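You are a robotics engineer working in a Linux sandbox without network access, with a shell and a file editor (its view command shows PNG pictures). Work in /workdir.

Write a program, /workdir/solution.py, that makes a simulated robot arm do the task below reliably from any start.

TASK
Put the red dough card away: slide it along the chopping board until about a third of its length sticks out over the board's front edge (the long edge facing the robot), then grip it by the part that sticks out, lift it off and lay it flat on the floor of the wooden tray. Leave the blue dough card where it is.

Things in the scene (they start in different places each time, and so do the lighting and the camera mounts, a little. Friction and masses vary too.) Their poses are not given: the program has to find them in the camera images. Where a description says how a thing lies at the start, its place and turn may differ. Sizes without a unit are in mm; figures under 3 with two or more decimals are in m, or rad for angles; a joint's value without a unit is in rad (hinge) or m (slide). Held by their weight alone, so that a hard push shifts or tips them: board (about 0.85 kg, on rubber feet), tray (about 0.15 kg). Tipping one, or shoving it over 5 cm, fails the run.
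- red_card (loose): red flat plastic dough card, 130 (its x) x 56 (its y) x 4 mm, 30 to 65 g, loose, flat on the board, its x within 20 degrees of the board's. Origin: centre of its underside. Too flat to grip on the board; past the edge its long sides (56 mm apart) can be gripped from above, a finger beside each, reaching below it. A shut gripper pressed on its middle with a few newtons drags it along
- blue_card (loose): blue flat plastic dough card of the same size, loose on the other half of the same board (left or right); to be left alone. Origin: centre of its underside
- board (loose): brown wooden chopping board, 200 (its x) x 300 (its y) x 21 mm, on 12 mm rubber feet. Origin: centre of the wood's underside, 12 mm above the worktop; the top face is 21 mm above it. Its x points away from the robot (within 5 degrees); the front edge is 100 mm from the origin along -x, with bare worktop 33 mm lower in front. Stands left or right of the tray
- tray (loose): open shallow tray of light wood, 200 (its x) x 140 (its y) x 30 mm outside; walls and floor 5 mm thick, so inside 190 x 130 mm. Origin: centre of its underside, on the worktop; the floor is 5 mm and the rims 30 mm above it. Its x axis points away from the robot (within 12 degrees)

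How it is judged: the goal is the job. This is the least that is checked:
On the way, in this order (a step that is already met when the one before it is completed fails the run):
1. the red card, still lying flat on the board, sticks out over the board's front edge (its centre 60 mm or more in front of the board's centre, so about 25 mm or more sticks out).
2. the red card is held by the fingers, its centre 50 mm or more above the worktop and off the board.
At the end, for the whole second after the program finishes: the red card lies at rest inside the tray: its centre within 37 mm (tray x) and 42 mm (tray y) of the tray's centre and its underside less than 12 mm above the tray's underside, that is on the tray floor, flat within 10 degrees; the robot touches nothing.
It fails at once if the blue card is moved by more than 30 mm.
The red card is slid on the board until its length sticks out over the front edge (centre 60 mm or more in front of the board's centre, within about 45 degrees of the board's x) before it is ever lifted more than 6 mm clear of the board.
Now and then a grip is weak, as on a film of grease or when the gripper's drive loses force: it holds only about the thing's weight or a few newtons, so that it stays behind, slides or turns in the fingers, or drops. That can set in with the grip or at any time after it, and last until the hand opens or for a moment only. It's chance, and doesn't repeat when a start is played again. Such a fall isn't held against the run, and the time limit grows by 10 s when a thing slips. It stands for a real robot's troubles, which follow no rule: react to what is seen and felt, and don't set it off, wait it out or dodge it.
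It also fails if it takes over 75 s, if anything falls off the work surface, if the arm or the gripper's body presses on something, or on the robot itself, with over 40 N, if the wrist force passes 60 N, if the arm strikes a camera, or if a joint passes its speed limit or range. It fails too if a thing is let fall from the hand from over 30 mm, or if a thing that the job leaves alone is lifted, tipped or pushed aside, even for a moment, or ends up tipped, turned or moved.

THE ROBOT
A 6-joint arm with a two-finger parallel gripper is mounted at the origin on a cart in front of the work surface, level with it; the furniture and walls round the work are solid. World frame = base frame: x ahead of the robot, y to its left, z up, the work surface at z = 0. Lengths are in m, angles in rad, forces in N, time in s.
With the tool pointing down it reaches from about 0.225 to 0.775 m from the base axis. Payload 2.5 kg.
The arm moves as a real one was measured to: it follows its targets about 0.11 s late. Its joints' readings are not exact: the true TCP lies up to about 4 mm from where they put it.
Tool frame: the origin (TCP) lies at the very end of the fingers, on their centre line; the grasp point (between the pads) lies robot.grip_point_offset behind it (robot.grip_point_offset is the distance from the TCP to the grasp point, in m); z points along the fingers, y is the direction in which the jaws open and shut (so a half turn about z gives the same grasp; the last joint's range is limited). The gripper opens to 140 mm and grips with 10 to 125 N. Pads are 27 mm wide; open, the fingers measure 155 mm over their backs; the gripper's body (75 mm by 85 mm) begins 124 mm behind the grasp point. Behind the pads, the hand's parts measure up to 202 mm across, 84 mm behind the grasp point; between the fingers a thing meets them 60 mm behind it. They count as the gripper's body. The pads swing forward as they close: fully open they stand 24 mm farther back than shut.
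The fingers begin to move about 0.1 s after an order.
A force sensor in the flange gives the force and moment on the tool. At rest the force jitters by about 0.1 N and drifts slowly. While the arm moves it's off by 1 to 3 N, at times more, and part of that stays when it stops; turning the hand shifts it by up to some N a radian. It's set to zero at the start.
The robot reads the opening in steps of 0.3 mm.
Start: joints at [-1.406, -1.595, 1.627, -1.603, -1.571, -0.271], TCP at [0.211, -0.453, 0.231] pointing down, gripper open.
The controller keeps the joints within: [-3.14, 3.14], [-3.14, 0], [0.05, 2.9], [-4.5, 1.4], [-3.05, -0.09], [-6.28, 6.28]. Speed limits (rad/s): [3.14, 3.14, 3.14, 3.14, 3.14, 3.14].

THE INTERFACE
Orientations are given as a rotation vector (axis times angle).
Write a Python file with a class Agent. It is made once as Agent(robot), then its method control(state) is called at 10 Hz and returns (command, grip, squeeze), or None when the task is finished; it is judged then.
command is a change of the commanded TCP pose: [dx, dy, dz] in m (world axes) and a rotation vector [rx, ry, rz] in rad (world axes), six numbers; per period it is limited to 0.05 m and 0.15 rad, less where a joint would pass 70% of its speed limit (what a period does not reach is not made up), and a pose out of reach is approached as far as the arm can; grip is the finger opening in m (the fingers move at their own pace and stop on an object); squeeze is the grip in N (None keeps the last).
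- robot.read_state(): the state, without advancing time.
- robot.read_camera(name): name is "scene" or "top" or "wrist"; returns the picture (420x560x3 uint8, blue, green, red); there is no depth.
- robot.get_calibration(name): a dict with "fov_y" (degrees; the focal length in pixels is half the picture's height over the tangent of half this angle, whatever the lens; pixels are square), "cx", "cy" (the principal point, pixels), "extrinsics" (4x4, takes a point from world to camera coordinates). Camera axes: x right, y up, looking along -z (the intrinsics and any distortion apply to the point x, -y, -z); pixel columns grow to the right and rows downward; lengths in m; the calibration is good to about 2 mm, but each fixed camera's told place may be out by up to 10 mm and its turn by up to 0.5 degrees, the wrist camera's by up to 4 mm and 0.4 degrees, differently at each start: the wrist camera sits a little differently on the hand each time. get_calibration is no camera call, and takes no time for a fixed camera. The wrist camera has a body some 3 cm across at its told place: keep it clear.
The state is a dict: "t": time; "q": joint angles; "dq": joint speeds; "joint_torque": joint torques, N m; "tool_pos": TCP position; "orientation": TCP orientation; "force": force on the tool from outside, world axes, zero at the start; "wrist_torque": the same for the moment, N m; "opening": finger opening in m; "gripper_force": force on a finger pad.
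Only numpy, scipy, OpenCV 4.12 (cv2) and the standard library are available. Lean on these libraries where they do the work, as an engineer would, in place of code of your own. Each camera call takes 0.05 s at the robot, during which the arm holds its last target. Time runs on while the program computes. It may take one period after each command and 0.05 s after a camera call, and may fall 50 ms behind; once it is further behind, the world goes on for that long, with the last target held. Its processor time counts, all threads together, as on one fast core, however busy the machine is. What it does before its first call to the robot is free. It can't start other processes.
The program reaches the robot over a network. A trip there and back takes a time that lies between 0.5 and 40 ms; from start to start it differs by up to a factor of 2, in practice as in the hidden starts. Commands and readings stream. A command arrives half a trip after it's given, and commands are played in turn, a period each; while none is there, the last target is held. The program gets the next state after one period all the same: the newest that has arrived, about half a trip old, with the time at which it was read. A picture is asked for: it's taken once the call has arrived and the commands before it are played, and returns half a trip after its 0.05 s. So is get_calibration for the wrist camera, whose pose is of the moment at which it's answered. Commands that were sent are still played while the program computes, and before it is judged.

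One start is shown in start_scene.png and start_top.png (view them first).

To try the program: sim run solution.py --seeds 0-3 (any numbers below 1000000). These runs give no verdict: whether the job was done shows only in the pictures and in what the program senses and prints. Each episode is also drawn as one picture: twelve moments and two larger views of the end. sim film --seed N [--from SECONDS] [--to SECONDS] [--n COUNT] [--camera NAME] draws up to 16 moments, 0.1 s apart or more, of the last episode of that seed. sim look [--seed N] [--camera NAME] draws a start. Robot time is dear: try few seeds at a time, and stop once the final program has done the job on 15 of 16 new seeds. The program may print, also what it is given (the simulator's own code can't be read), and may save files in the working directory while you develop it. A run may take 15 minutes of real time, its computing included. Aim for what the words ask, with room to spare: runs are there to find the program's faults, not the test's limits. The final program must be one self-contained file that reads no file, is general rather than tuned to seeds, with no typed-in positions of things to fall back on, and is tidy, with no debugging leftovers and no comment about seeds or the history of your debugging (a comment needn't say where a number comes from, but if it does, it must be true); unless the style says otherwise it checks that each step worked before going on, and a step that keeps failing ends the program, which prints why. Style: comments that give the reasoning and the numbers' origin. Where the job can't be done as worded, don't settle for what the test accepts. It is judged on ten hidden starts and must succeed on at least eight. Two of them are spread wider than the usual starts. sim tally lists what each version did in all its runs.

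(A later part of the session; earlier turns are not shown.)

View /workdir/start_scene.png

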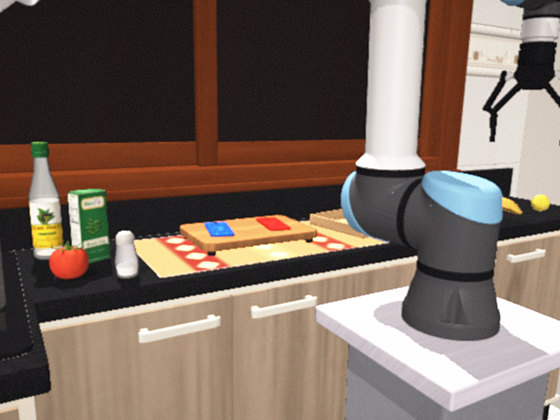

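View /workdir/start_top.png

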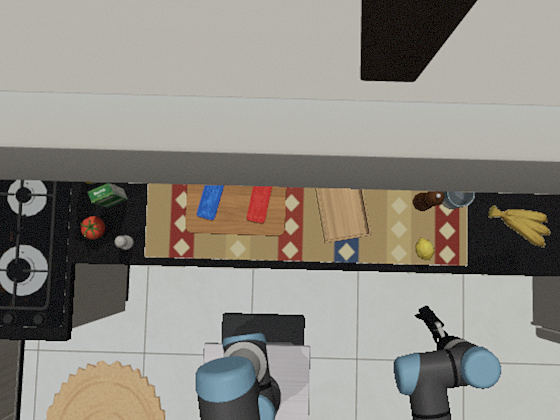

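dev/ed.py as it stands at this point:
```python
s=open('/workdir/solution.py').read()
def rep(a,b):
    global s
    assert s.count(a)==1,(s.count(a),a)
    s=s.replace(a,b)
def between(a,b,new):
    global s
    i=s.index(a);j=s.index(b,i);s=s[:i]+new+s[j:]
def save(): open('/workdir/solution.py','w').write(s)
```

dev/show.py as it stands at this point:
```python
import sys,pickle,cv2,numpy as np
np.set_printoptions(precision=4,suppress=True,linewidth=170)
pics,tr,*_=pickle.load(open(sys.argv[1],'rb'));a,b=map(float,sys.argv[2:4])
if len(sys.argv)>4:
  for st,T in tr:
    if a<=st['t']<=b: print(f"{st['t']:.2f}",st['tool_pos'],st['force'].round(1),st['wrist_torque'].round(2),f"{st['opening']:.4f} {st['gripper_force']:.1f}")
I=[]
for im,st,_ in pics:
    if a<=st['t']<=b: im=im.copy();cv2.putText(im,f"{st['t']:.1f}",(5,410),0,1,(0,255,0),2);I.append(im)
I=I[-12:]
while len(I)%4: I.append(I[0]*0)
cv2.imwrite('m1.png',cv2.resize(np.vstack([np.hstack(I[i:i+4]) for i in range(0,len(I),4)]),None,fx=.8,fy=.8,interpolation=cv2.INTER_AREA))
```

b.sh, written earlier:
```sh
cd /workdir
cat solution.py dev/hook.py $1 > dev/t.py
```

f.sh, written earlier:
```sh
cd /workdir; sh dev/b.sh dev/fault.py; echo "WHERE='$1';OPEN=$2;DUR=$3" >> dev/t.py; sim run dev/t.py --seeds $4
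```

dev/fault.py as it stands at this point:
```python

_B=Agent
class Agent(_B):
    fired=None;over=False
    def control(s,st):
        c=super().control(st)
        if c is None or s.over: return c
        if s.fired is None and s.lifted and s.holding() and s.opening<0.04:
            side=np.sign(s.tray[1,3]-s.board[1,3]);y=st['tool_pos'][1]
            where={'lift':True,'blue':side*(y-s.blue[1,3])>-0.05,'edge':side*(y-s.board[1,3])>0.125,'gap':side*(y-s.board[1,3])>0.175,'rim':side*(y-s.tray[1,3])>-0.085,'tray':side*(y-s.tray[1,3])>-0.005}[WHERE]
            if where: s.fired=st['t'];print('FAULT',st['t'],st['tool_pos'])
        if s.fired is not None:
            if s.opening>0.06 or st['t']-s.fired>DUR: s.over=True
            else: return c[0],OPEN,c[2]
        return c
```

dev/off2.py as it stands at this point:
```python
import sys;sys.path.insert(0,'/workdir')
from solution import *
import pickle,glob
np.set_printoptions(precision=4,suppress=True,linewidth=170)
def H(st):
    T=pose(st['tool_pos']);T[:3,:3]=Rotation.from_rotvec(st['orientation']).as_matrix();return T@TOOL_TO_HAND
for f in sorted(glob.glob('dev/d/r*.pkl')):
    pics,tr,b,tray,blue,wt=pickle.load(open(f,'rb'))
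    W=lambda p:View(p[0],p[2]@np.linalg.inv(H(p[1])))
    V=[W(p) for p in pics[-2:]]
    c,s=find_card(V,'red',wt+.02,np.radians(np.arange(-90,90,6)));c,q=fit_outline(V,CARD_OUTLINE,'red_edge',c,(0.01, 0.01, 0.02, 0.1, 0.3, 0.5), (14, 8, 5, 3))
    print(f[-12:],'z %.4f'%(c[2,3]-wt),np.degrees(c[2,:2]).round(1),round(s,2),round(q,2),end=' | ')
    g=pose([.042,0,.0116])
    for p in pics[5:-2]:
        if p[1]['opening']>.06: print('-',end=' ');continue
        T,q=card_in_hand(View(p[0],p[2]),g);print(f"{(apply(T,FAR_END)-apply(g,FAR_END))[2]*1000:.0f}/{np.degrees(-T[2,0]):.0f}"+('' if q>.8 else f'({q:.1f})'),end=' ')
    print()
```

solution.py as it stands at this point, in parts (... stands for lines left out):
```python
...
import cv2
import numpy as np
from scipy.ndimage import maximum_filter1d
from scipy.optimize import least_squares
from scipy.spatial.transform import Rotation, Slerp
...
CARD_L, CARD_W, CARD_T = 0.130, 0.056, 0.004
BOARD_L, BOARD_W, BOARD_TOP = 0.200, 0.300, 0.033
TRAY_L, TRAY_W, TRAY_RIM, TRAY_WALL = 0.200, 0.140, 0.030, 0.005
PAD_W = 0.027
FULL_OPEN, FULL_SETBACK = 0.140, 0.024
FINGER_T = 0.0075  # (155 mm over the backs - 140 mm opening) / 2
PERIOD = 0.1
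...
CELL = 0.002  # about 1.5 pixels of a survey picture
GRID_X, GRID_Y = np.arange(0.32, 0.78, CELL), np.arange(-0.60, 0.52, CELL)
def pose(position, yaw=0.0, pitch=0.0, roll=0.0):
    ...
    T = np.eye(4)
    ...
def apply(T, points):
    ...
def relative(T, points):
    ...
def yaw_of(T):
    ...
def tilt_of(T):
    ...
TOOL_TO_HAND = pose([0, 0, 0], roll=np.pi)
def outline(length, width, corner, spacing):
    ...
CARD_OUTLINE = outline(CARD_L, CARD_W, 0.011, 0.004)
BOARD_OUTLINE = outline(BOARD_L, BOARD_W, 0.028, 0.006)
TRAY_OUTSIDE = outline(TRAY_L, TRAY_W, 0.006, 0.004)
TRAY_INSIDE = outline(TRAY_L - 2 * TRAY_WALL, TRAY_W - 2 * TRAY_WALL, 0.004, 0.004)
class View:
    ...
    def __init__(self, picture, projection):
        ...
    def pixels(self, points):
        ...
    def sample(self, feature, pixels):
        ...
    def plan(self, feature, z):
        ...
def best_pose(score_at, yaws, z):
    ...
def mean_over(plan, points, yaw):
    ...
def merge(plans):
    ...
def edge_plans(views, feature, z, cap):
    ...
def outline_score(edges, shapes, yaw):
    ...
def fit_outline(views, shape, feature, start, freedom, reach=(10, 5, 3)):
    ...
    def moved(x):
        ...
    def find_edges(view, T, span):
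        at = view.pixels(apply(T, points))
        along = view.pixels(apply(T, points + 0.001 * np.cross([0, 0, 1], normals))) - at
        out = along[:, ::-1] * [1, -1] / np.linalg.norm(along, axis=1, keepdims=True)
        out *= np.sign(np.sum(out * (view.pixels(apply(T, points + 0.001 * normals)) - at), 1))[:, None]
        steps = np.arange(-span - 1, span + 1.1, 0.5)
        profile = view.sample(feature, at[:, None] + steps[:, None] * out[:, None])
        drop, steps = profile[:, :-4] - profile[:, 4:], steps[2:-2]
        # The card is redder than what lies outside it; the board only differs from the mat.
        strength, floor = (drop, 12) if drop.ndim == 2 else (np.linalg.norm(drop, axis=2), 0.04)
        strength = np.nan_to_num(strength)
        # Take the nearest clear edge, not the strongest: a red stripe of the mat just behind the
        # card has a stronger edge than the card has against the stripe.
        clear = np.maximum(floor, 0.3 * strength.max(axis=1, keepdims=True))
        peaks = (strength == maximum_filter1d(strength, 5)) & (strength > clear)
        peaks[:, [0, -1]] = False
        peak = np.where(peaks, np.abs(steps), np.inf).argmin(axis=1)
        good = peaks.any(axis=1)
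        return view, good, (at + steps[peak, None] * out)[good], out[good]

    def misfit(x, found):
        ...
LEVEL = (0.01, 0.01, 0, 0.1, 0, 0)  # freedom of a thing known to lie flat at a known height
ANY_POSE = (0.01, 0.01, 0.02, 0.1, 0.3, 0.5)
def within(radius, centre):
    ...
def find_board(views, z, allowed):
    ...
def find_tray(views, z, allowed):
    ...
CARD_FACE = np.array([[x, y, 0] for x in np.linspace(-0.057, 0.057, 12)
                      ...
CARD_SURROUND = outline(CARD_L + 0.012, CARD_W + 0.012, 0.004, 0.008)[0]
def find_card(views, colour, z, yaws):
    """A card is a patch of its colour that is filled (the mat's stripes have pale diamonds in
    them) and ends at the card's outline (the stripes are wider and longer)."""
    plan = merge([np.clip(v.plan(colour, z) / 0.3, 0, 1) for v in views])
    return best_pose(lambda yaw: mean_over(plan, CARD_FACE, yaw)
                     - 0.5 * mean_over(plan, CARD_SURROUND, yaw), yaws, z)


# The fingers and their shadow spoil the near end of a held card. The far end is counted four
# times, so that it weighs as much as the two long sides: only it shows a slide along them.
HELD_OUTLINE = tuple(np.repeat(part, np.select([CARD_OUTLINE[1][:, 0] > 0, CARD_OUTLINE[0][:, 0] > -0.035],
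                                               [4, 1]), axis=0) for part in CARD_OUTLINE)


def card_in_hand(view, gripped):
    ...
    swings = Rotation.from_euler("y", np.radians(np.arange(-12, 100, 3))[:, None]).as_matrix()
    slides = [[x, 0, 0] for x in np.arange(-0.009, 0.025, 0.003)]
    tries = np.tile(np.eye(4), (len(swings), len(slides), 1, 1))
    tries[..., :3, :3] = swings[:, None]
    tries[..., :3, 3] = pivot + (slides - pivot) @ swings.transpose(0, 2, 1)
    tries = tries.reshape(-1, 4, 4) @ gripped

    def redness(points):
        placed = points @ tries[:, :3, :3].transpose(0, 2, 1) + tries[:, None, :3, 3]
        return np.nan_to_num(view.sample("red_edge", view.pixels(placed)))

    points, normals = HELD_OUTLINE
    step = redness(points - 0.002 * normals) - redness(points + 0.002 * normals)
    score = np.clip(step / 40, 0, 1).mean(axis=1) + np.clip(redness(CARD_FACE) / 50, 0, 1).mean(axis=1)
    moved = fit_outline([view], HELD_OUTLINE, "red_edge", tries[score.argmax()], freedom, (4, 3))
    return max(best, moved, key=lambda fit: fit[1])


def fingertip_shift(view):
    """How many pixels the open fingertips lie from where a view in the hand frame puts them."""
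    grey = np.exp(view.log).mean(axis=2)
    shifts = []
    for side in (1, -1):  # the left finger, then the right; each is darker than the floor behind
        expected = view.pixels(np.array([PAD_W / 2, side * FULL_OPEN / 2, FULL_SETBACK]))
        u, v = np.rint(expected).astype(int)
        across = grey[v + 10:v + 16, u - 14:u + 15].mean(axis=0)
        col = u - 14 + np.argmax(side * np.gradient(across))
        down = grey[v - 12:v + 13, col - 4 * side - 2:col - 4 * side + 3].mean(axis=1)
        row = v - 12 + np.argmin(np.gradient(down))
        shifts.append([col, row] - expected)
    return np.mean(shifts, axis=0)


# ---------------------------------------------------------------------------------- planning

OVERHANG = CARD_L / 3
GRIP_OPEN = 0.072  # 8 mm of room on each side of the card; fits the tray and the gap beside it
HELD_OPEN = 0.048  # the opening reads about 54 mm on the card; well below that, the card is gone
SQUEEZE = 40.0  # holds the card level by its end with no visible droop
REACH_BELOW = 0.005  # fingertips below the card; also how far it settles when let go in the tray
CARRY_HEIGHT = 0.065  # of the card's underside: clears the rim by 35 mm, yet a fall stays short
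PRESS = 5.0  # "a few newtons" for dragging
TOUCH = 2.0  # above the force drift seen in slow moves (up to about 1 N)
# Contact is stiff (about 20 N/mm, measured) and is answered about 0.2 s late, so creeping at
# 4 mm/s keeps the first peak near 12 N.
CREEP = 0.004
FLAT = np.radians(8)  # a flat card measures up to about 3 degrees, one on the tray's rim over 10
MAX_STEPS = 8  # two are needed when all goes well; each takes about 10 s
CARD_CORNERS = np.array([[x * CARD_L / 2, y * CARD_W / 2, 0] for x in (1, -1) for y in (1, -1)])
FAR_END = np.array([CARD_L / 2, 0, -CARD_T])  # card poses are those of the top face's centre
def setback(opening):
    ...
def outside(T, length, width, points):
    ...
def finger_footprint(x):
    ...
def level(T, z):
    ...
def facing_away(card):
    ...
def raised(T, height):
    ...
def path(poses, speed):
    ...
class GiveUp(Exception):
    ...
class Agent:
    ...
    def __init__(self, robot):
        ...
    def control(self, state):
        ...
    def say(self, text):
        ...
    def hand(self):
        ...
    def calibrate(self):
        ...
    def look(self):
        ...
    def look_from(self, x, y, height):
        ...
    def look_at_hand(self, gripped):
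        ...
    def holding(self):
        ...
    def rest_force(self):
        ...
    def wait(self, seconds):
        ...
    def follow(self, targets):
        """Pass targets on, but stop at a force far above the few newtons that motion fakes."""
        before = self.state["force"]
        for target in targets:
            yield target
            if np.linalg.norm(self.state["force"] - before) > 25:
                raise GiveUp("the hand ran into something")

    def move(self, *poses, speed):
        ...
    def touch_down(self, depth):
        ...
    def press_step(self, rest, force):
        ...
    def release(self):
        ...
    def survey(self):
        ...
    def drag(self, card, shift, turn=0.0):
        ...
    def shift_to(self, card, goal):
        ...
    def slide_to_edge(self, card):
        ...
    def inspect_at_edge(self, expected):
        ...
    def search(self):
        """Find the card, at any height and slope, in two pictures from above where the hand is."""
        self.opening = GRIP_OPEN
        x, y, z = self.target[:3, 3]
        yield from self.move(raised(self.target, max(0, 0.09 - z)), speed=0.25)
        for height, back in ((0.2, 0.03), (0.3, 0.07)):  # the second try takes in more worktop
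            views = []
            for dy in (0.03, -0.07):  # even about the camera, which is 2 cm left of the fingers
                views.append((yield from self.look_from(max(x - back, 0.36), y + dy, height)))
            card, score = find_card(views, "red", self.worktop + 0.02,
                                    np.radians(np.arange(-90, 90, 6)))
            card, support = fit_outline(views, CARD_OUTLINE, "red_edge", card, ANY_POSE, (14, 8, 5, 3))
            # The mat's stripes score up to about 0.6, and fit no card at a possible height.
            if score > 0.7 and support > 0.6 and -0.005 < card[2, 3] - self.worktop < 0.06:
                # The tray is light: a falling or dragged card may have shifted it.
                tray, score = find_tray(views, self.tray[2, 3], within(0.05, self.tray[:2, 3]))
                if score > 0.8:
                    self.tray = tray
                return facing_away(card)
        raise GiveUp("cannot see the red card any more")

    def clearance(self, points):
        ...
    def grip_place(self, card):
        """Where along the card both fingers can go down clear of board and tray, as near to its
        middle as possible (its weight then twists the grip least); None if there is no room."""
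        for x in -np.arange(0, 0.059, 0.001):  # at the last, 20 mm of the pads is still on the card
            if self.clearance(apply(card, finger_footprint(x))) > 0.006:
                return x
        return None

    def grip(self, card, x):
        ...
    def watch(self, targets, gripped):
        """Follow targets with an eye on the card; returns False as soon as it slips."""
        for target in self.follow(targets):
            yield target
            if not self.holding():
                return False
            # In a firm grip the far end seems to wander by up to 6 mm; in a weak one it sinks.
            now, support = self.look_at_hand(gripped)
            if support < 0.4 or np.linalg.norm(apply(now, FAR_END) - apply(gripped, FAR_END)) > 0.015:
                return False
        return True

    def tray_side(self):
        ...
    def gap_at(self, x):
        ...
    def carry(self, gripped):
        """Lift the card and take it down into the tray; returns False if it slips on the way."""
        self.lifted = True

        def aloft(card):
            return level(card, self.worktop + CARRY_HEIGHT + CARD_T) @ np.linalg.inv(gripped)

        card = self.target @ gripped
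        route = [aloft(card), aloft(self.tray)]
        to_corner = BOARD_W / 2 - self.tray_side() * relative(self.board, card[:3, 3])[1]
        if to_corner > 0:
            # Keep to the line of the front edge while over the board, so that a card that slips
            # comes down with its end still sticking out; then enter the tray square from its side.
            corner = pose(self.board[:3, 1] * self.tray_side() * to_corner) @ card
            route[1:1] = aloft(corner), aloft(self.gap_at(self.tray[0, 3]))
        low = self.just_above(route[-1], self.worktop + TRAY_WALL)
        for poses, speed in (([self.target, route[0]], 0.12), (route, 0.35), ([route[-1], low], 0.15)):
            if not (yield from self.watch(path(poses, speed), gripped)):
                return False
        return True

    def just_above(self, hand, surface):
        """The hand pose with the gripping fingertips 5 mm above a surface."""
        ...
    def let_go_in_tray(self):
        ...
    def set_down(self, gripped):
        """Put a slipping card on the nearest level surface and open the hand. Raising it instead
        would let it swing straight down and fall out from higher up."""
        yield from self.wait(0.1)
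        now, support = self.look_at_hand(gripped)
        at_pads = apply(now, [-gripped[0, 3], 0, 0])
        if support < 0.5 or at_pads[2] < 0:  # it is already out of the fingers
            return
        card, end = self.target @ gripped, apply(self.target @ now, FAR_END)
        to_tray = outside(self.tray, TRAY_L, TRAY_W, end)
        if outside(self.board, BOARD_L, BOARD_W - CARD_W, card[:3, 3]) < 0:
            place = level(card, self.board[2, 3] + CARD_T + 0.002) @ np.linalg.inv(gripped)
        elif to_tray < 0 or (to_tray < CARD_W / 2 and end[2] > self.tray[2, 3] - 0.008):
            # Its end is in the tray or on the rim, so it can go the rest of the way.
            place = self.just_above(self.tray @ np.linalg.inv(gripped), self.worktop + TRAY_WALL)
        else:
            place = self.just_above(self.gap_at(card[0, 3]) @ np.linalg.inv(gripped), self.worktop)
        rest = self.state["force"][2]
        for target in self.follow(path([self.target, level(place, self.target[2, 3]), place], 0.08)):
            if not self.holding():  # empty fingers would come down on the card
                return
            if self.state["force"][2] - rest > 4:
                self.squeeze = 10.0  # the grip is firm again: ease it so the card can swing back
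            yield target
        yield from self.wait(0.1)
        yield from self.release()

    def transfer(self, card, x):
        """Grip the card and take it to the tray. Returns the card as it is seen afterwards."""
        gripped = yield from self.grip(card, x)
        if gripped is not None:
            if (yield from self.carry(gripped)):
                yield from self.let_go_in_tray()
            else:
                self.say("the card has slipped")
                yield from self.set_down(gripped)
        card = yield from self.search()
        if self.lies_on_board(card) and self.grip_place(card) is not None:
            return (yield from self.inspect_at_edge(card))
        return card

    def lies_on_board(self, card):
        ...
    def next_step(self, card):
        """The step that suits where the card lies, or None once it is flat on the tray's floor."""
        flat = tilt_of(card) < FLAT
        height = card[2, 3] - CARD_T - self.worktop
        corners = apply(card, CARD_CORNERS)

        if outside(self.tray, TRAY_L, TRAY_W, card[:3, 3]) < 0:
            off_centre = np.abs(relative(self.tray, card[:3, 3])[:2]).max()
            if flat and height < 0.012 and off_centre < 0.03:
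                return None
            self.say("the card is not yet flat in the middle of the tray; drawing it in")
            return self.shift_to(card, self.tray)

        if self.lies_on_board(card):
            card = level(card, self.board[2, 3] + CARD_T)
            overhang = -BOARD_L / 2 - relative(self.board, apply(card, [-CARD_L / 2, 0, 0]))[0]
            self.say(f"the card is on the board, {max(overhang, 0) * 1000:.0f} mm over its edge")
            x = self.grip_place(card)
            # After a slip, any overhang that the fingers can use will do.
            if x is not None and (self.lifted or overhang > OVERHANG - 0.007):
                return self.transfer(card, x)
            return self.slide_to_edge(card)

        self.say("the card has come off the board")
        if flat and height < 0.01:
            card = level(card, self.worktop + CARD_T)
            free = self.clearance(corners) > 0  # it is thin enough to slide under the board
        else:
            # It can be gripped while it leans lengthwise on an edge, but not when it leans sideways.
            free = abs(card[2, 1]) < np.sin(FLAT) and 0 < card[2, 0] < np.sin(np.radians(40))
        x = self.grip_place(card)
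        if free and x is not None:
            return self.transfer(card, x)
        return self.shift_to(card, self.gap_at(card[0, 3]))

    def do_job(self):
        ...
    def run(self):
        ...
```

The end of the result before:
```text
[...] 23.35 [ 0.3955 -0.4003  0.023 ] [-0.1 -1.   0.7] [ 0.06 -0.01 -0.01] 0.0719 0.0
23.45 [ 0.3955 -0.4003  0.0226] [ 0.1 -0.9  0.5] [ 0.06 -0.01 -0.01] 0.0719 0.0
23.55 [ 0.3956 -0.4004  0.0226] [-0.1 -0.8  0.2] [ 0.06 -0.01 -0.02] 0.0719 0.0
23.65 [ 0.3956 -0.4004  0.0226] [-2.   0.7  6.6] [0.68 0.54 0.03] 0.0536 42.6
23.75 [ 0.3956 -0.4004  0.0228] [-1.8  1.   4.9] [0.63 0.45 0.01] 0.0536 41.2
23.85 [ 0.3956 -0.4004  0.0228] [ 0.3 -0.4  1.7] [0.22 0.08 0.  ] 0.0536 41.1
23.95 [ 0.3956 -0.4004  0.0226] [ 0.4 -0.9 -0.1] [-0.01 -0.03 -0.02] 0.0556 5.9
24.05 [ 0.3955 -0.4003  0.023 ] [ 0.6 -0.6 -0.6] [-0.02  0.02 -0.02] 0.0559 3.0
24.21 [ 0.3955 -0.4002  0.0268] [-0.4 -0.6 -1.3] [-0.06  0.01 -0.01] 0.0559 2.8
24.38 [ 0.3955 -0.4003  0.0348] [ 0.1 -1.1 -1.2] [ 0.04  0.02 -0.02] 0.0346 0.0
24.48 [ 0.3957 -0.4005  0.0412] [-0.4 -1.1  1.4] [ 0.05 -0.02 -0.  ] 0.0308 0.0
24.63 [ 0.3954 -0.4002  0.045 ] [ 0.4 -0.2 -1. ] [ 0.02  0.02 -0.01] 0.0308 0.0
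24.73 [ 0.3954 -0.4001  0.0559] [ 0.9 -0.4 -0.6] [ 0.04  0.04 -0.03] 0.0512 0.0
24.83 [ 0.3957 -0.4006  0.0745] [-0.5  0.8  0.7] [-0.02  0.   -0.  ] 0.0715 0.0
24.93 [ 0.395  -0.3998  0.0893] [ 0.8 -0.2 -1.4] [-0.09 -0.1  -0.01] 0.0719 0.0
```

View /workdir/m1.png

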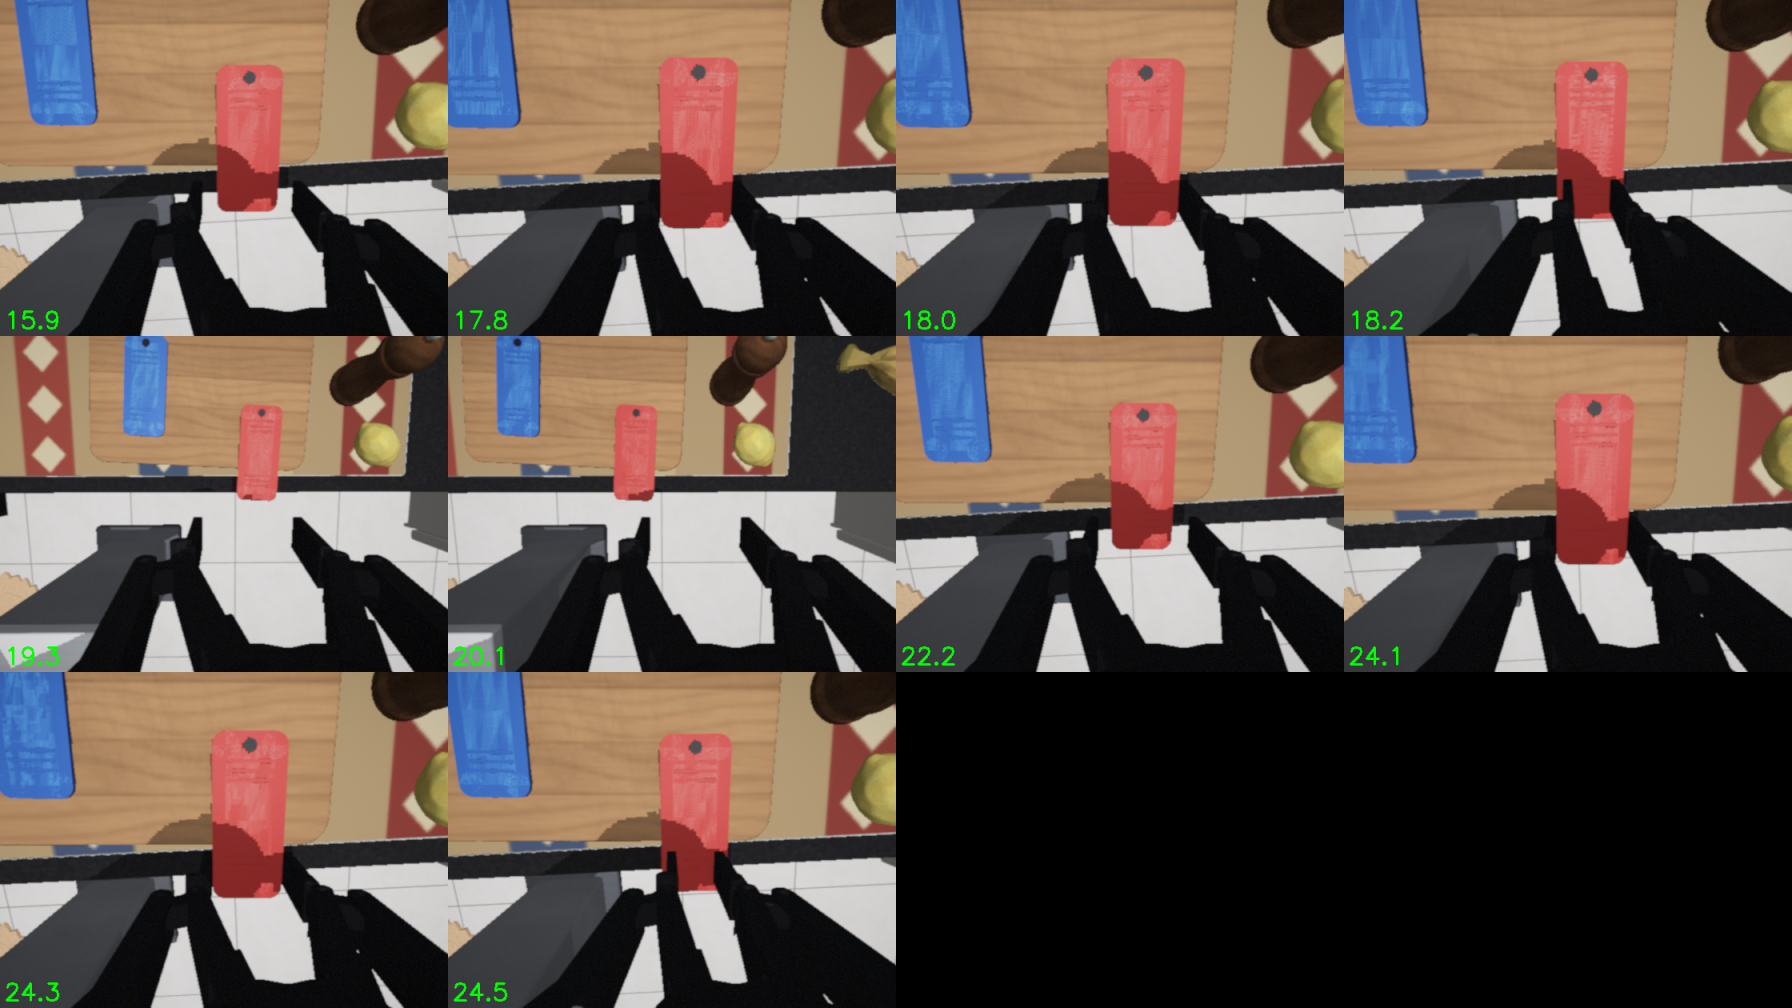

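```bash
cd /workdir/dev; python3 - <<'E'
from ed import *
rep('''            yield target
            if not self.holding():
                return False
            # In a firm''','''            yield target
            if not self.holding() or self.state["gripper_force"] < SQUEEZE / 4:
                return False
            # In a firm''')
rep('"""Follow targets with an eye on the card; returns False as soon as it slips."""','"""Follow targets; returns False as soon as the grip gives way or the card moves in it."""')
between("        card = self.target @ gripped\n        route","        low = self.just_above",'''        card = self.target @ gripped
        to_corner = BOARD_W / 2 - self.tray_side() * relative(self.board, card[:3, 3])[1]
        if self.lies_on_board(card):
            # Follow the front edge, 10 mm further in: a card that falls there stays on the board
            # with enough sticking out for a new grip. Then enter the tray square from its side.
            card = pose(self.board[:3, 0] * 0.01) @ card
            corner = pose(self.board[:3, 1] * self.tray_side() * to_corner) @ card
            route = [aloft(T) for T in (card, corner, self.gap_at(self.tray[0, 3]), self.tray)]
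        else:
            route = [aloft(card), aloft(self.tray)]
''')
rep('''            place = level(card, self.board[2, 3] + CARD_T + 0.002) @ np.linalg.inv(gripped)
''','''            # Back out until the fingers can pass the front edge again.
            fingers = relative(self.board, apply(card, finger_footprint(-gripped[0, 3])))[:, 0].max()
            card = pose(self.board[:3, 0] * -max(0, fingers + BOARD_L / 2 + EDGE_ROOM)) @ card
            place = level(card, self.board[2, 3] + CARD_T + 0.002) @ np.linalg.inv(gripped)
''')
rep("finger_footprint(x))) > 0.006","finger_footprint(x))) > EDGE_ROOM")
rep("CARRY_HEIGHT =","EDGE_ROOM = 0.006  # between a finger and the board or tray; a few times the camera's error\nCARRY_HEIGHT =")
rep("if flat and height < 0.012 and off_centre","if flat and height < TRAY_RIM / 2 and off_centre")
rep('self.say("the card has slipped")','self.say("the grip is failing")')
save()
E
cd ..; sed -i "s/where={'lift':True,/where={'lift':st['tool_pos'][2]>0.05,'rim2':side*(y-s.tray[1,3])>-0.112,'edge2':side*(y-s.board[1,3])>0.095,/" dev/fault.py
(sh dev/f.sh lift 0.05597 99 13; sh dev/f.sh blue 0.062 0.25 14; sh dev/f.sh rim2 0.062 0.25 16;  sh dev/f.sh edge2 0.062 0.25 17) | grep -v -e drawn -e '^1 run'
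```

```text
seed 13: ran (38.89 s, 1.14 s of it while the program computed)
  peaks (forces smoothed over 0.04 s; joint_speed as a share of its limit): {'wrist_N': 8.61, 'joint_speed': 0.32}
  printed:
      4.3 s  the card is on the board, 0 mm over its edge
     15.2 s  the card is on the board, 43 mm over its edge
    FAULT 17.7083 [ 0.3766 -0.3408  0.0516]
     18.0 s  the grip is failing
       search [ 0.4116 -0.3325  0.0365] yaw -2 tilt 1.8 in tray [ 0.0142 -0.5837  0.0091]
     23.3 s  the card is on the board, 42 mm over its edge
       search [0.5038 0.2435 0.0082] yaw -10 tilt 0.3 in tray [ 0.0003 -0.0025 -0.0191]
     35.2 s  done: the red card lies flat in the tray
       blue moved mm [-0.  -0.1] deg 0.1
    dev/d/r1799216858.557.pkl worktop -0.0026 board [ 0.4909 -0.2633] tray [0.504 0.246]
    hand [18.1 d30 p17 q1.0 f1] [27.1 d5 p-2 q1.0 f41] [27.2 d6 p-3 q1.0 f41]
seed 14: ran (37.76 s, 1.03 s of it while the program computed)
  peaks (forces smoothed over 0.04 s; joint_speed as a share of its limit): {'wrist_N': 8.44, 'joint_speed': 0.32}
  printed:
      4.3 s  the card is on the board, 0 mm over its edge
     15.1 s  the card is on the board, 43 mm over its edge
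    FAULT 18.8833 [ 0.4028 -0.3052  0.0547]
     19.2 s  the grip is failing
       search [ 0.4416 -0.2494  0.0383] yaw 12 tilt 5.4 in tray [-0.1167 -0.4316  0.0112]
     23.1 s  the card is on the board, 35 mm over its edge
       search [0.5232 0.1907 0.0074] yaw 5 tilt 0.8 in tray [-0.0007  0.0008 -0.0198]
     34.2 s  done: the red card lies flat in the tray
       blue moved mm [-0.2 -0.2] deg 0.0
    dev/d/r1799216929.737.pkl worktop -0.0028 board [ 0.5184 -0.3302] tray [0.524 0.19 ]
    hand [19.3 d24 p-12 q0.2 f0] [24.9 d10 p-5 q1.0 f41] [25.0 d10 p-5 q1.0 f41] [25.2 d10 p-5 q1.0 f41] [25.3 d11 p-6 q1.0 f41] [25.5 d10 p-5 q1.0 f41] [25.7 d11 p-6 q1.0 f41] [25.8 d10 p-6 q1.0 f41] [26.0 d10 p-6 q1.0 f41] [26.1 d9 p-4 q1.0 f41] [26.3 d8 p-5 q1.0 f41] [26.5 d7 p-4 q1.0 f41] [26.6 d7 p-4 q0.7 f41] [27.0 d8 p-7 q0.8 f41] [27.1 d6 p-4 q0.9 f41] [27.3 d7 p-6 q0.9 f41] [27.4 d6 p-5 q1.0 f41] [27.6 d6 p-5 q1.0 f41] [27.8 d7 p-6 q1.0 f41] [27.9 d7 p-5 q1.0 f41] [28.1 d7 p-4 q1.0 f41] [28.2 d8 p-5 q1.0 f41] [28.4 d7 p-3 q1.0 f41] [28.6 d7 p-3 q1.0 f41] [28.7 d7 p-4 q1.0 f41] [28.9 d7 p-4 q1.0 f41] [29.1 d7 p-4 q1.0 f41] [29.2 d7 p-4 q1.0 f41] [29.4 d7 p-4 q1.0 f41] [29.6 d7 p-4 q1.0 f41] [29.7 d7 p-4 q1.0 f41]
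seed 16: ran (25.51 s, 1.09 s of it while the program computed)
  peaks (forces smoothed over 0.04 s; joint_speed as a share of its limit): {'wrist_N': 7.31, 'joint_speed': 0.32}
  printed:
      4.3 s  the card is on the board, 0 mm over its edge
     15.1 s  the card is on the board, 43 mm over its edge
    FAULT 20.2417 [0.4693 0.1307 0.0547]
     20.6 s  the grip is failing
       search [0.5125 0.203  0.0074] yaw 11 tilt 1.4 in tray [-0.003  -0.0269 -0.0199]
     22.6 s  done: the red card lies flat in the tray
       blue moved mm [0.  0.1] deg 0.1
    dev/d/r1799216978.946.pkl worktop -0.0027 board [ 0.5713 -0.1785] tray [0.512 0.23 ]
    hand [20.7 d7 p-1 q0.3 f0]
seed 17: ran (33.85 s, 0.94 s of it while the program computed)
  peaks (forces smoothed over 0.04 s; joint_speed as a share of its limit): {'wrist_N': 10.76, 'joint_speed': 0.32}
  printed:
      4.3 s  the card is on the board, 0 mm over its edge
     13.2 s  the card is on the board, 43 mm over its edge
    FAULT 16.2 [0.4609 0.0923 0.055 ]
     16.5 s  the grip is failing
       search [0.5022 0.0567 0.0388] yaw -0 tilt 1.1 in tray [-0.0187  0.2521  0.0113]
     20.4 s  the card is on the board, 32 mm over its edge
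       search [ 0.5334 -0.194   0.0086] yaw 3 tilt 0.7 in tray [-0.0006  0.002  -0.019 ]
     30.2 s  done: the red card lies flat in the tray
       blue moved mm [-0.3 -0.1] deg -0.2
    dev/d/r1799217049.088.pkl worktop -0.0024 board [0.5721 0.19  ] tray [ 0.534 -0.196]
    hand [16.6 d171 p98 q0.1 f0]
```

```bash
cd /workdir/dev; python3 - <<'E'
from ed import *
between("            # In a firm grip","        return True\n\n    def tray_side",'''            # In a firm grip the far end seems to sink by 6 mm at most.
            now, support = self.look_at_hand(gripped)
            along, _, rise = apply(now, FAR_END) - apply(gripped, FAR_END)
            if support < 0.4 or rise < -0.015 or abs(along) > 0.012:
                return False
''')
save()
E
cat > lean.py <<'E'

_B=Agent
class Agent(_B):
    once=True
    def carry(s,g):
        if not s.once: return (yield from super().carry(g))
        s.once=False;s.lifted=True
        c=s.tray@pose([0,-s.tray_side()*OFF,0]);ig=np.linalg.inv(g)
        yield from s.move(raised(s.target,0.03),level(c,0.068)@ig,speed=0.3)
        yield from s.move(level(c,0.05)@ig,speed=0.1);s.opening=0.072;yield from s.wait(0.6)
        return False
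E
cd ..; for a in "0.055 11" "0.080 15"; do set -- $a; sh dev/b.sh dev/lean.py; echo "OFF=$1" >> dev/t.py; sim run dev/t.py --seeds $2; done
```

```text
seed 11: ran (32.16 s, 1.06 s of it while the program computed)
  peaks (forces smoothed over 0.04 s; joint_speed as a share of its limit): {'wrist_N': 8.03, 'joint_speed': 0.32}
  printed:
      4.3 s  the card is on the board, 0 mm over its edge
     13.3 s  the card is on the board, 45 mm over its edge
     17.9 s  the grip is failing
       search [ 0.5712 -0.2477  0.0087] yaw -8 tilt 12.7 in tray [-0.0022  0.0343 -0.019 ]
     19.9 s  the card is not yet flat in the middle of the tray; drawing it in
       search [ 0.5677 -0.2814  0.0029] yaw -8 tilt 0.5 in tray [-0.0007  0.0025 -0.0248]
     28.7 s  done: the red card lies flat in the tray
       blue moved mm [-0.  0.] deg 0.0
    dev/d/r1799217118.393.pkl worktop -0.0023 board [0.5311 0.0187] tray [ 0.568 -0.284]
    hand [17.9 d22 p-12 q0.3 f0]
seed 11 drawn, picture: /workdir/pics/film_31_11.png
1 run
seed 15: ran (33.76 s, 0.72 s of it while the program computed)
  peaks (forces smoothed over 0.04 s; joint_speed as a share of its limit): {'wrist_N': 8.27, 'joint_speed': 0.32}
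  printed:
      4.3 s  the card is on the board, 0 mm over its edge
     13.7 s  the card is on the board, 43 mm over its edge
     18.7 s  the grip is failing
       search [ 0.536 -0.169  0.003] yaw -2 tilt 2.1 in tray [-0.0054  0.1029 -0.0245]
     20.8 s  the card has come off the board
     31.3 s  giving up: cannot see the red card any more
    dev/d/r1799217165.784.pkl worktop -0.0026 board [0.5437 0.1773] tray [ 0.536 -0.272]
    hand [18.8 d69 p33 q0.3 f0]
seed 15 drawn, picture: /workdir/pics/film_32_15.png
1 run
```

```bash
cd /workdir; python3 dev/show.py dev/d/r1799217165.784.pkl 18 33 v | awk 'NR%3==0'
```

View /workdir/m1.png

```text
18.23 [ 0.4961 -0.1838  0.0396] [-2.  -0.2 -0.1] [ 0.03 -0.04  0.02] 0.0536 40.8
18.53 [ 0.4962 -0.1839  0.0384] [-1.7 -0.2  0.8] [ 0.01 -0.07  0.02] 0.0719 0.0
18.83 [ 0.4962 -0.1839  0.0384] [-1.9 -0.4  0.9] [ 0.01 -0.06  0.02] 0.0719 0.0
19.20 [ 0.4962 -0.1839  0.0627] [-2.9 -0.9  0.5] [ 0.01 -0.07  0.02] 0.0719 0.0
19.50 [ 0.4908 -0.1785  0.1087] [-0.  -1.  -2.7] [-0.09 -0.15  0.01] 0.0719 0.0
19.80 [ 0.4682 -0.1557  0.1957] [-3.9  0.8  3.5] [0.09 0.24 0.04] 0.0719 0.0
20.16 [ 0.4663 -0.1563  0.2   ] [-1.7  2.   0.4] [0.24 0.12 0.06] 0.0719 0.0
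20.46 [ 0.4666 -0.232   0.2001] [-2.3 -1.5 -0.9] [-0.3   0.14 -0.02] 0.0719 0.0
20.76 [ 0.4662 -0.2539  0.1999] [-2.2 -0.7  0.7] [0.02 0.12 0.03] 0.0719 0.0
21.38 [ 0.4753 -0.2436  0.1795] [-4.1 -0.2  1.7] [-0.07  0.15  0.04] 0.0268 0.0
21.68 [ 0.5061 -0.2062  0.1069] [-2.3 -1.8  0.5] [ 0.04 -0.01  0.03] 0.0000 0.0
21.98 [ 0.5321 -0.1734  0.044 ] [-1.5  0.2 -0.2] [ 0.13 -0.13  0.  ] 0.0000 0.0
22.27 [ 0.5361 -0.169   0.0278] [-1.6 -0.9  1.9] [ 0.01 -0.07  0.03] 0.0000 0.0
22.57 [ 0.536  -0.169   0.0087] [-1.3 -0.3  0.4] [ 0.01 -0.07  0.04] 0.0000 0.0
22.88 [ 0.536  -0.169   0.0054] [-2.7 -0.   0.9] [ 0.01 -0.08  0.03] 0.0000 0.0
23.18 [ 0.536  -0.169   0.0053] [-2.4 -0.5  1. ] [ 0.01 -0.08  0.04] 0.0000 0.0
23.48 [ 0.536  -0.169   0.0042] [-2.6 -0.5  0.5] [ 0.01 -0.08  0.03] 0.0000 0.0
23.77 [ 0.536 -0.169  0.003] [-2.4 -0.2  0.3] [ 0.   -0.05  0.04] 0.0000 0.0
24.07 [ 0.536  -0.169   0.0018] [-2.2 -0.1  0.1] [ 0.01 -0.06  0.03] 0.0000 0.0
24.38 [ 0.5362 -0.1691  0.0012] [-4.5  1.4  8.1] [0.37 0.67 0.04] 0.0000 3.7
24.68 [ 0.5362 -0.1691  0.0013] [-2.8  0.7  3.8] [0.08 0.06 0.04] 0.0000 1.7
24.98 [ 0.5363 -0.166   0.0013] [-1.9 -1.7  4. ] [-0.4  -0.03  0.01] 0.0000 1.9
25.27 [ 0.5364 -0.1555  0.0013] [-1.5 -0.9  5. ] [-0.5   0.    0.03] 0.0000 2.4
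25.57 [ 0.5364 -0.1449  0.0013] [-2.1 -2.1  6.3] [-0.51 -0.02  0.  ] 0.0000 2.6
25.88 [ 0.5364 -0.1343  0.0013] [-2.5 -2.2  6. ] [-0.54 -0.01  0.02] 0.0000 2.7
26.18 [ 0.5364 -0.1236  0.0013] [-1.6 -2.1  5.9] [-0.57  0.01  0.02] 0.0000 2.8
26.48 [ 0.5365 -0.113   0.0013] [-1.8 -3.   6.4] [-0.55 -0.01 -0.  ] 0.0000 2.8
26.77 [ 0.5364 -0.1023  0.0013] [-1.6 -2.4  6.3] [-0.54 -0.02  0.01] 0.0000 2.7
27.07 [ 0.5365 -0.0917  0.0013] [-3.1 -1.8  6.8] [-0.55 -0.01  0.04] 0.0000 2.8
27.38 [ 0.5361 -0.0875  0.0016] [-1.8 -0.1  0.1] [ 0.02 -0.04  0.02] -0.0000 0.0
27.68 [ 0.5362 -0.0874  0.0204] [-2.6 -0.2  0.8] [ 0.01 -0.06  0.03] -0.0000 0.0
27.98 [ 0.536  -0.0873  0.056 ] [-3.4  0.2  0.3] [-0.   -0.06  0.03] 0.0454 0.0
28.27 [ 0.5306 -0.082   0.1086] [-0.1 -0.3 -3.2] [-0.09 -0.14  0.01] 0.0719 0.0
28.57 [ 0.5081 -0.0589  0.1958] [-3.5  0.7  2.9] [0.1  0.22 0.05] 0.0719 0.0
28.93 [ 0.5061 -0.0597  0.2001] [-2.6  1.4 -0. ] [0.25 0.13 0.06] 0.0719 0.0
29.23 [ 0.5064 -0.1355  0.2   ] [-2.8 -2.2  0.4] [-0.31  0.14  0.01] 0.0719 0.0
29.53 [ 0.506  -0.1573  0.2   ] [-2.3 -0.1  0.7] [0.   0.12 0.04] 0.0719 0.0
30.02 [ 0.4927 -0.1232  0.2338] [-1.   0.2 -0.2] [-0.11  0.08  0.02] 0.0719 0.0
30.32 [ 0.4678 -0.0605  0.2975] [-2.4  0.7  2.7] [0.24 0.18 0.04] 0.0719 0.0
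30.68 [ 0.4661 -0.0598  0.3001] [-2.7  1.   0.6] [0.25 0.14 0.05] 0.0719 0.0
30.98 [ 0.4664 -0.1354  0.3   ] [-1.8 -2.2  0.3] [-0.31  0.15  0.01] 0.0719 0.0
31.28 [ 0.466  -0.1573  0.3   ] [-2.1  0.7  0.9] [-0.02  0.11  0.05] 0.0719 0.0
31.75 [ 0.466  -0.1573  0.3077] [-1.9 -0.  -0. ] [0.01 0.11 0.05] 0.0719 0.0
32.05 [ 0.4661 -0.1574  0.3332] [-2.   0.1  0.1] [-0.01  0.14  0.03] 0.0719 0.0
32.35 [ 0.4661 -0.1574  0.3494] [-2.2 -0.6  0.1] [0.   0.14 0.03] 0.0719 0.0
```

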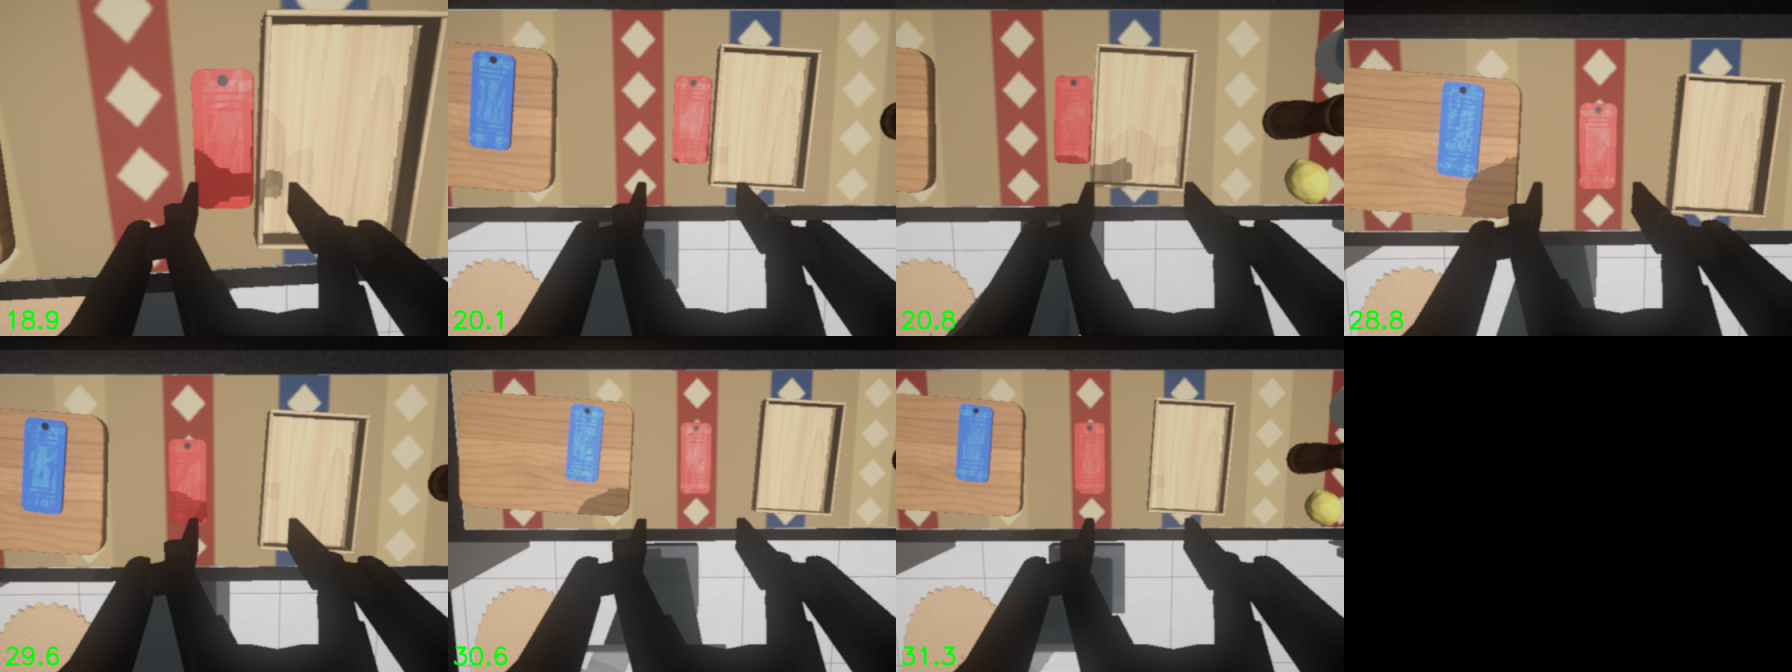

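```bash
cd /workdir; cat > dev/off3.py <<'E'
import sys;sys.path.insert(0,'/workdir')
from solution import *
import pickle,glob
np.set_printoptions(precision=4,suppress=True,linewidth=170)
def H(st):
    T=pose(st['tool_pos']);T[:3,:3]=Rotation.from_rotvec(st['orientation']).as_matrix();return T@TOOL_TO_HAND
W=lambda p:View(p[0],p[2]@np.linalg.inv(H(p[1])))
if __name__=='__main__':
  for f,sl in (('dev/d/r1799217165.784.pkl',(-4,-2)),('dev/d/r1799217165.784.pkl',(-2,None)),('dev/d/r1799216183.509.pkl',(-4,-2)),('dev/d/r1799216183.509.pkl',(-2,None))):
    pics,tr,b,tray,blue,wt=pickle.load(open(f,'rb'))
    V=[W(p) for p in pics[slice(*sl)]]
    c0,s=find_card(V,'red',wt+.02,np.radians(np.arange(-90,90,6)));c,q=fit_outline(V,CARD_OUTLINE,'red_edge',c0,ANY_POSE, (14, 8, 5, 3))
    print(c0[:3,3],c[:3,3],tilt_of(c),s,q)
    if '7165' in f and sl[0]==-4:
        cv2.imwrite('m1.png',cv2.resize(np.hstack([np.clip(v.red_edge[60:280,170:340]*1.6,0,255) for v in V]+[p[0][60:280,170:340,2] for p in pics[slice(*sl)]]),None,fx=2.5,fy=2.5))
E
python3 dev/off3.py
```

View /workdir/m1.png

```text
[ 0.518  -0.082   0.0174] [ 0.5189 -0.0869  0.0225] 0.20338863363177104 0.7307865023612976 0.5608108108108109
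[ 0.518  -0.082   0.0174] [ 0.5188 -0.086   0.0249] 0.18329031630098663 0.7277913093566895 0.581081081081081
[ 0.578  -0.09    0.0173] [ 0.5887 -0.062  -0.0291] 1.3272922933961946 0.544018030166626 0.44594594594594594
[ 0.584  -0.084   0.0173] [ 0.5835 -0.0862  0.0307] 0.5677935684751797 0.5502591729164124 0.30405405405405406
[ WARN:0@0.545] global loadsave.cpp:1063 imwrite_ Unsupported depth image for selected encoder is fallbacked to CV_8U.
```

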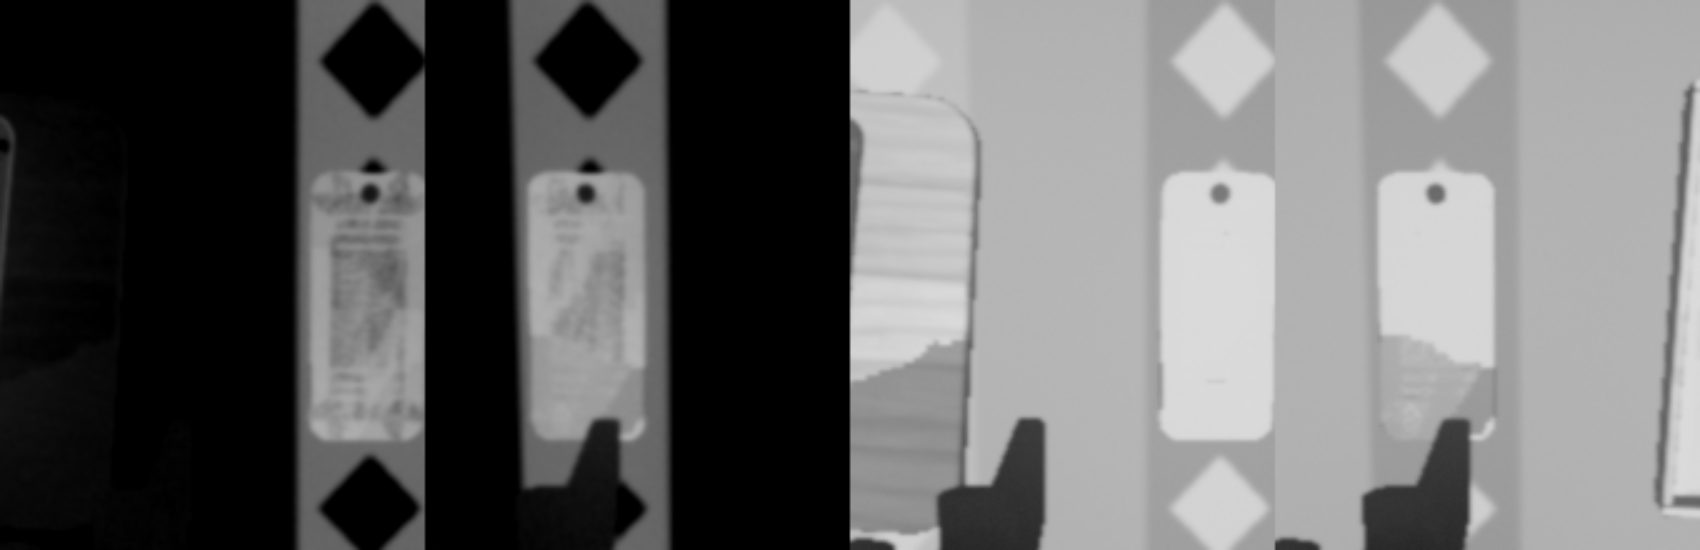

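```bash
cd /workdir/dev; python3 - <<'E'
from ed import *
between("    def redness(points)","def fingertip_shift",'''    start = best_try([view], HELD_OUTLINE, tries)
    moved = fit_outline([view], HELD_OUTLINE, "red_edge", start, freedom, (4, 3))
    return max(best, moved, key=lambda fit: fit[1])


''')
rep("# The fingers and their shadow spoil",'''def best_try(views, shape, tries):
    """Of many poses of the red card, the one that is red all over and gets less red across its
    whole outline. The low cap lets the faint step from card to red stripe count in full."""
    def redness(view, points):
        placed = points @ tries[:, :3, :3].transpose(0, 2, 1) + tries[:, None, :3, 3]
        return np.nan_to_num(view.sample("red_edge", view.pixels(placed)))

    points, normals = shape
    score = 0
    for view in views:
        step = redness(view, points - 0.002 * normals) - redness(view, points + 0.002 * normals)
        score += np.clip(step / 25, 0, 1).mean(axis=1)
        score += np.clip(redness(view, CARD_FACE) / 50, 0, 1).mean(axis=1)
    return tries[np.argmax(score)]


def find_loose_card(views, worktop):
    """The red card at any turn, height and slope, or None if it is not in view."""
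    rough, score = find_card(views, "red", worktop + 0.02, np.radians(np.arange(-90, 90, 6)))
    # On a red stripe the rough place can be 2 cm out; the heights run from worktop to board.
    shifts = np.mgrid[-21:22:3, -9:10:3, -16:17:8].reshape(3, -1).T / 1000
    tries = np.tile(np.eye(4), (len(shifts), 1, 1))
    tries[:, :3, 3] = shifts
    tries = np.vstack([rough @ pose([0, 0, 0], turn) @ tries for turn in (-0.05, 0, 0.05)])
    # A card that leans on something matches none of the level tries, hence the wide second fit.
    card, support = max(
        fit_outline(views, CARD_OUTLINE, "red_edge", best_try(views, CARD_OUTLINE, tries), ANY_POSE, (4, 3, 3)),
        fit_outline(views, CARD_OUTLINE, "red_edge", rough, ANY_POSE, (14, 8, 5, 3)),
        key=lambda fit: fit[1])
    # A bare stripe scores about 0.55, with less than half of the outline on an edge.
    return card if score > 0.6 and support > 0.65 and -0.005 < card[2, 3] - worktop < 0.06 else None


# The fingers and their shadow spoil''')
between('            card, score = find_card(views, "red", self.worktop + 0.02','                # The tray is light','''            card = find_loose_card(views, self.worktop)
            if card is not None:
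''')
rep("0.3 * strength.max","0.2 * strength.max")
save()
E
cd ..; cat > dev/off4.py <<'E'
from off3 import *
import time
for f in sorted(glob.glob('dev/d/r*.pkl')):
    pics,tr,b,tray,blue,wt=pickle.load(open(f,'rb'))
    idx=[i for i in range(4,len(pics)-1) if all(min(abs(pics[j][1]['tool_pos'][2]-z) for z in (.2,.3))<.002 for j in (i,i+1)) and 0.5<pics[i+1][1]['t']-pics[i][1]['t']<1 and pics[i][1]['tool_pos'][1]>pics[i+1][1]['tool_pos'][1]]
    o=[]
    for i in idx:
        t=time.time();c=find_loose_card([W(pics[i]),W(pics[i+1])],wt);t=time.time()-t
        o.append('None' if c is None else f"({c[0,3]:.3f} {c[1,3]:.3f} h{(c[2,3]-wt)*1000:.0f} t{np.degrees(tilt_of(c)):.0f})")
    V=[W(p) for p in pics[1:4]]
    e=edge_plans(V,'log',.03,.08);m=(np.abs(GRID_Y-b[1,3])>.22)
    T,s=find_tray(V,.03,m);s2=find_tray(V,.03,m*~within(.015,T[:2,3]))
    print(f[-12:-4],*o,'%.2fs'%t,'| tray %.2f 2nd %.2f'%(s,s2[1]),(s2[0]-T)[:2,3],(tray-T)[:2,3],'board %.2f'%find_board(V,.033,1)[1])
E
python3 dev/off4.py
```

```text
5823.061 (0.563 0.170 h9 t2) 0.27s | tray 0.94 2nd 0.67 [-0.002 -0.016] [0. 0.] board 0.87
5824.153 (0.558 -0.197 h8 t3) 0.25s | tray 0.88 2nd 0.73 [-0.048 -0.312] [0. 0.] board 0.90
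5824.380 (0.589 0.088 h8 t2) 0.23s | tray 0.78 2nd 0.57 [-0.084  0.356] [0. 0.] board 0.82
5830.259 (0.493 -0.278 h6 t2) 0.23s | tray 0.94 2nd 0.72 [-0.01  -0.236] [0. 0.] board 0.85
6009.974 (0.534 -0.064 h3 t3) (0.587 0.088 h8 t3) 0.33s | tray 0.78 2nd 0.57 [-0.084  0.356] [0. 0.] board 0.82
6069.997 (0.498 -0.278 h7 t2) 0.23s | tray 0.94 2nd 0.72 [-0.01  -0.236] [0. 0.] board 0.85
6183.509 None None 0.22s | tray 0.94 2nd 0.72 [-0.01  -0.236] [0. 0.] board 0.85
6227.699 (0.553 0.140 h10 t3) (0.564 0.170 h9 t2) 0.28s | tray 0.94 2nd 0.67 [-0.002 -0.016] [0. 0.] board 0.87
6278.540 (0.459 -0.038 h6 t2) (0.558 -0.197 h8 t2) 0.21s | tray 0.88 2nd 0.73 [-0.048 -0.312] [0. 0.] board 0.90
6436.342 (0.497 -0.102 h3 t1) (0.502 -0.280 h6 t2) 0.33s | tray 0.94 2nd 0.72 [-0.01  -0.236] [ 0.006 -0.002] board 0.85
6487.834 (0.493 0.048 h5 t3) (0.563 0.171 h9 t3) 0.21s | tray 0.94 2nd 0.67 [-0.002 -0.016] [0.    0.002] board 0.87
6521.240 (0.592 0.088 h8 t2) 0.24s | tray 0.78 2nd 0.57 [-0.084  0.356] [0.002 0.   ] board 0.82
6600.858 (0.506 -0.319 h5 t1) 0.23s | tray 0.90 2nd 0.76 [-0.018 -0.19 ] [ 0.002 -0.002] board 0.77
6617.648 (0.566 -0.283 h5 t1) 0.25s | tray 0.88 2nd 0.68 [-0.08   0.688] [0.002 0.   ] board 0.85
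6626.857 (0.411 -0.342 h39 t2) (0.504 0.244 h11 t1) 0.30s | tray 0.91 2nd 0.67 [-0.006 -0.014] [0.    0.002] board 0.95
6637.549 (0.438 -0.401 h41 t3) (0.437 -0.401 h40 t2) (0.505 0.211 h11 t1) 0.29s | tray 0.92 2nd 0.74 [-0.02  0.2 ] [-0.002  0.   ] board 0.90
6659.166 (0.524 0.190 h10 t1) 0.21s | tray 0.88 2nd 0.62 [-0.038  0.212] [0.    0.002] board 0.81
6682.210 (0.533 -0.192 h11 t0) 0.18s | tray 0.93 2nd 0.73 [-0.048 -0.324] [ 0.    -0.004] board 0.94
6687.301 (0.511 0.229 h10 t1) 0.30s | tray 0.92 2nd 0.70 [-0.006 -0.014] [0.002 0.   ] board 0.96
6701.669 (0.532 -0.265 h10 t1) 0.20s | tray 0.93 2nd 0.71 [ 0.082 -0.242] [ 0.002 -0.006] board 0.93
6858.557 (0.412 -0.332 h39 t2) (0.504 0.243 h11 t0) 0.19s | tray 0.91 2nd 0.67 [-0.006 -0.014] [0.    0.002] board 0.94
6929.737 (0.442 -0.249 h41 t5) (0.523 0.191 h10 t1) 0.21s | tray 0.88 2nd 0.62 [-0.038  0.212] [0. 0.] board 0.81
6978.946 (0.513 0.203 h10 t1) 0.20s | tray 0.92 2nd 0.70 [-0.006 -0.014] [0. 0.] board 0.96
7049.088 (0.502 0.057 h41 t1) (0.533 -0.194 h11 t1) 0.20s | tray 0.93 2nd 0.73 [-0.048 -0.324] [ 0.    -0.004] board 0.94
7118.393 (0.571 -0.248 h11 t13) (0.568 -0.281 h5 t0) 0.15s | tray 0.88 2nd 0.68 [-0.08   0.688] [ 0.002 -0.002] board 0.85
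7165.784 (0.536 -0.169 h6 t2) (0.536 -0.088 h7 t1) (0.535 -0.088 h9 t3) 0.16s | tray 0.93 2nd 0.71 [ 0.082 -0.248] [ 0.002 -0.006] board 0.93
```

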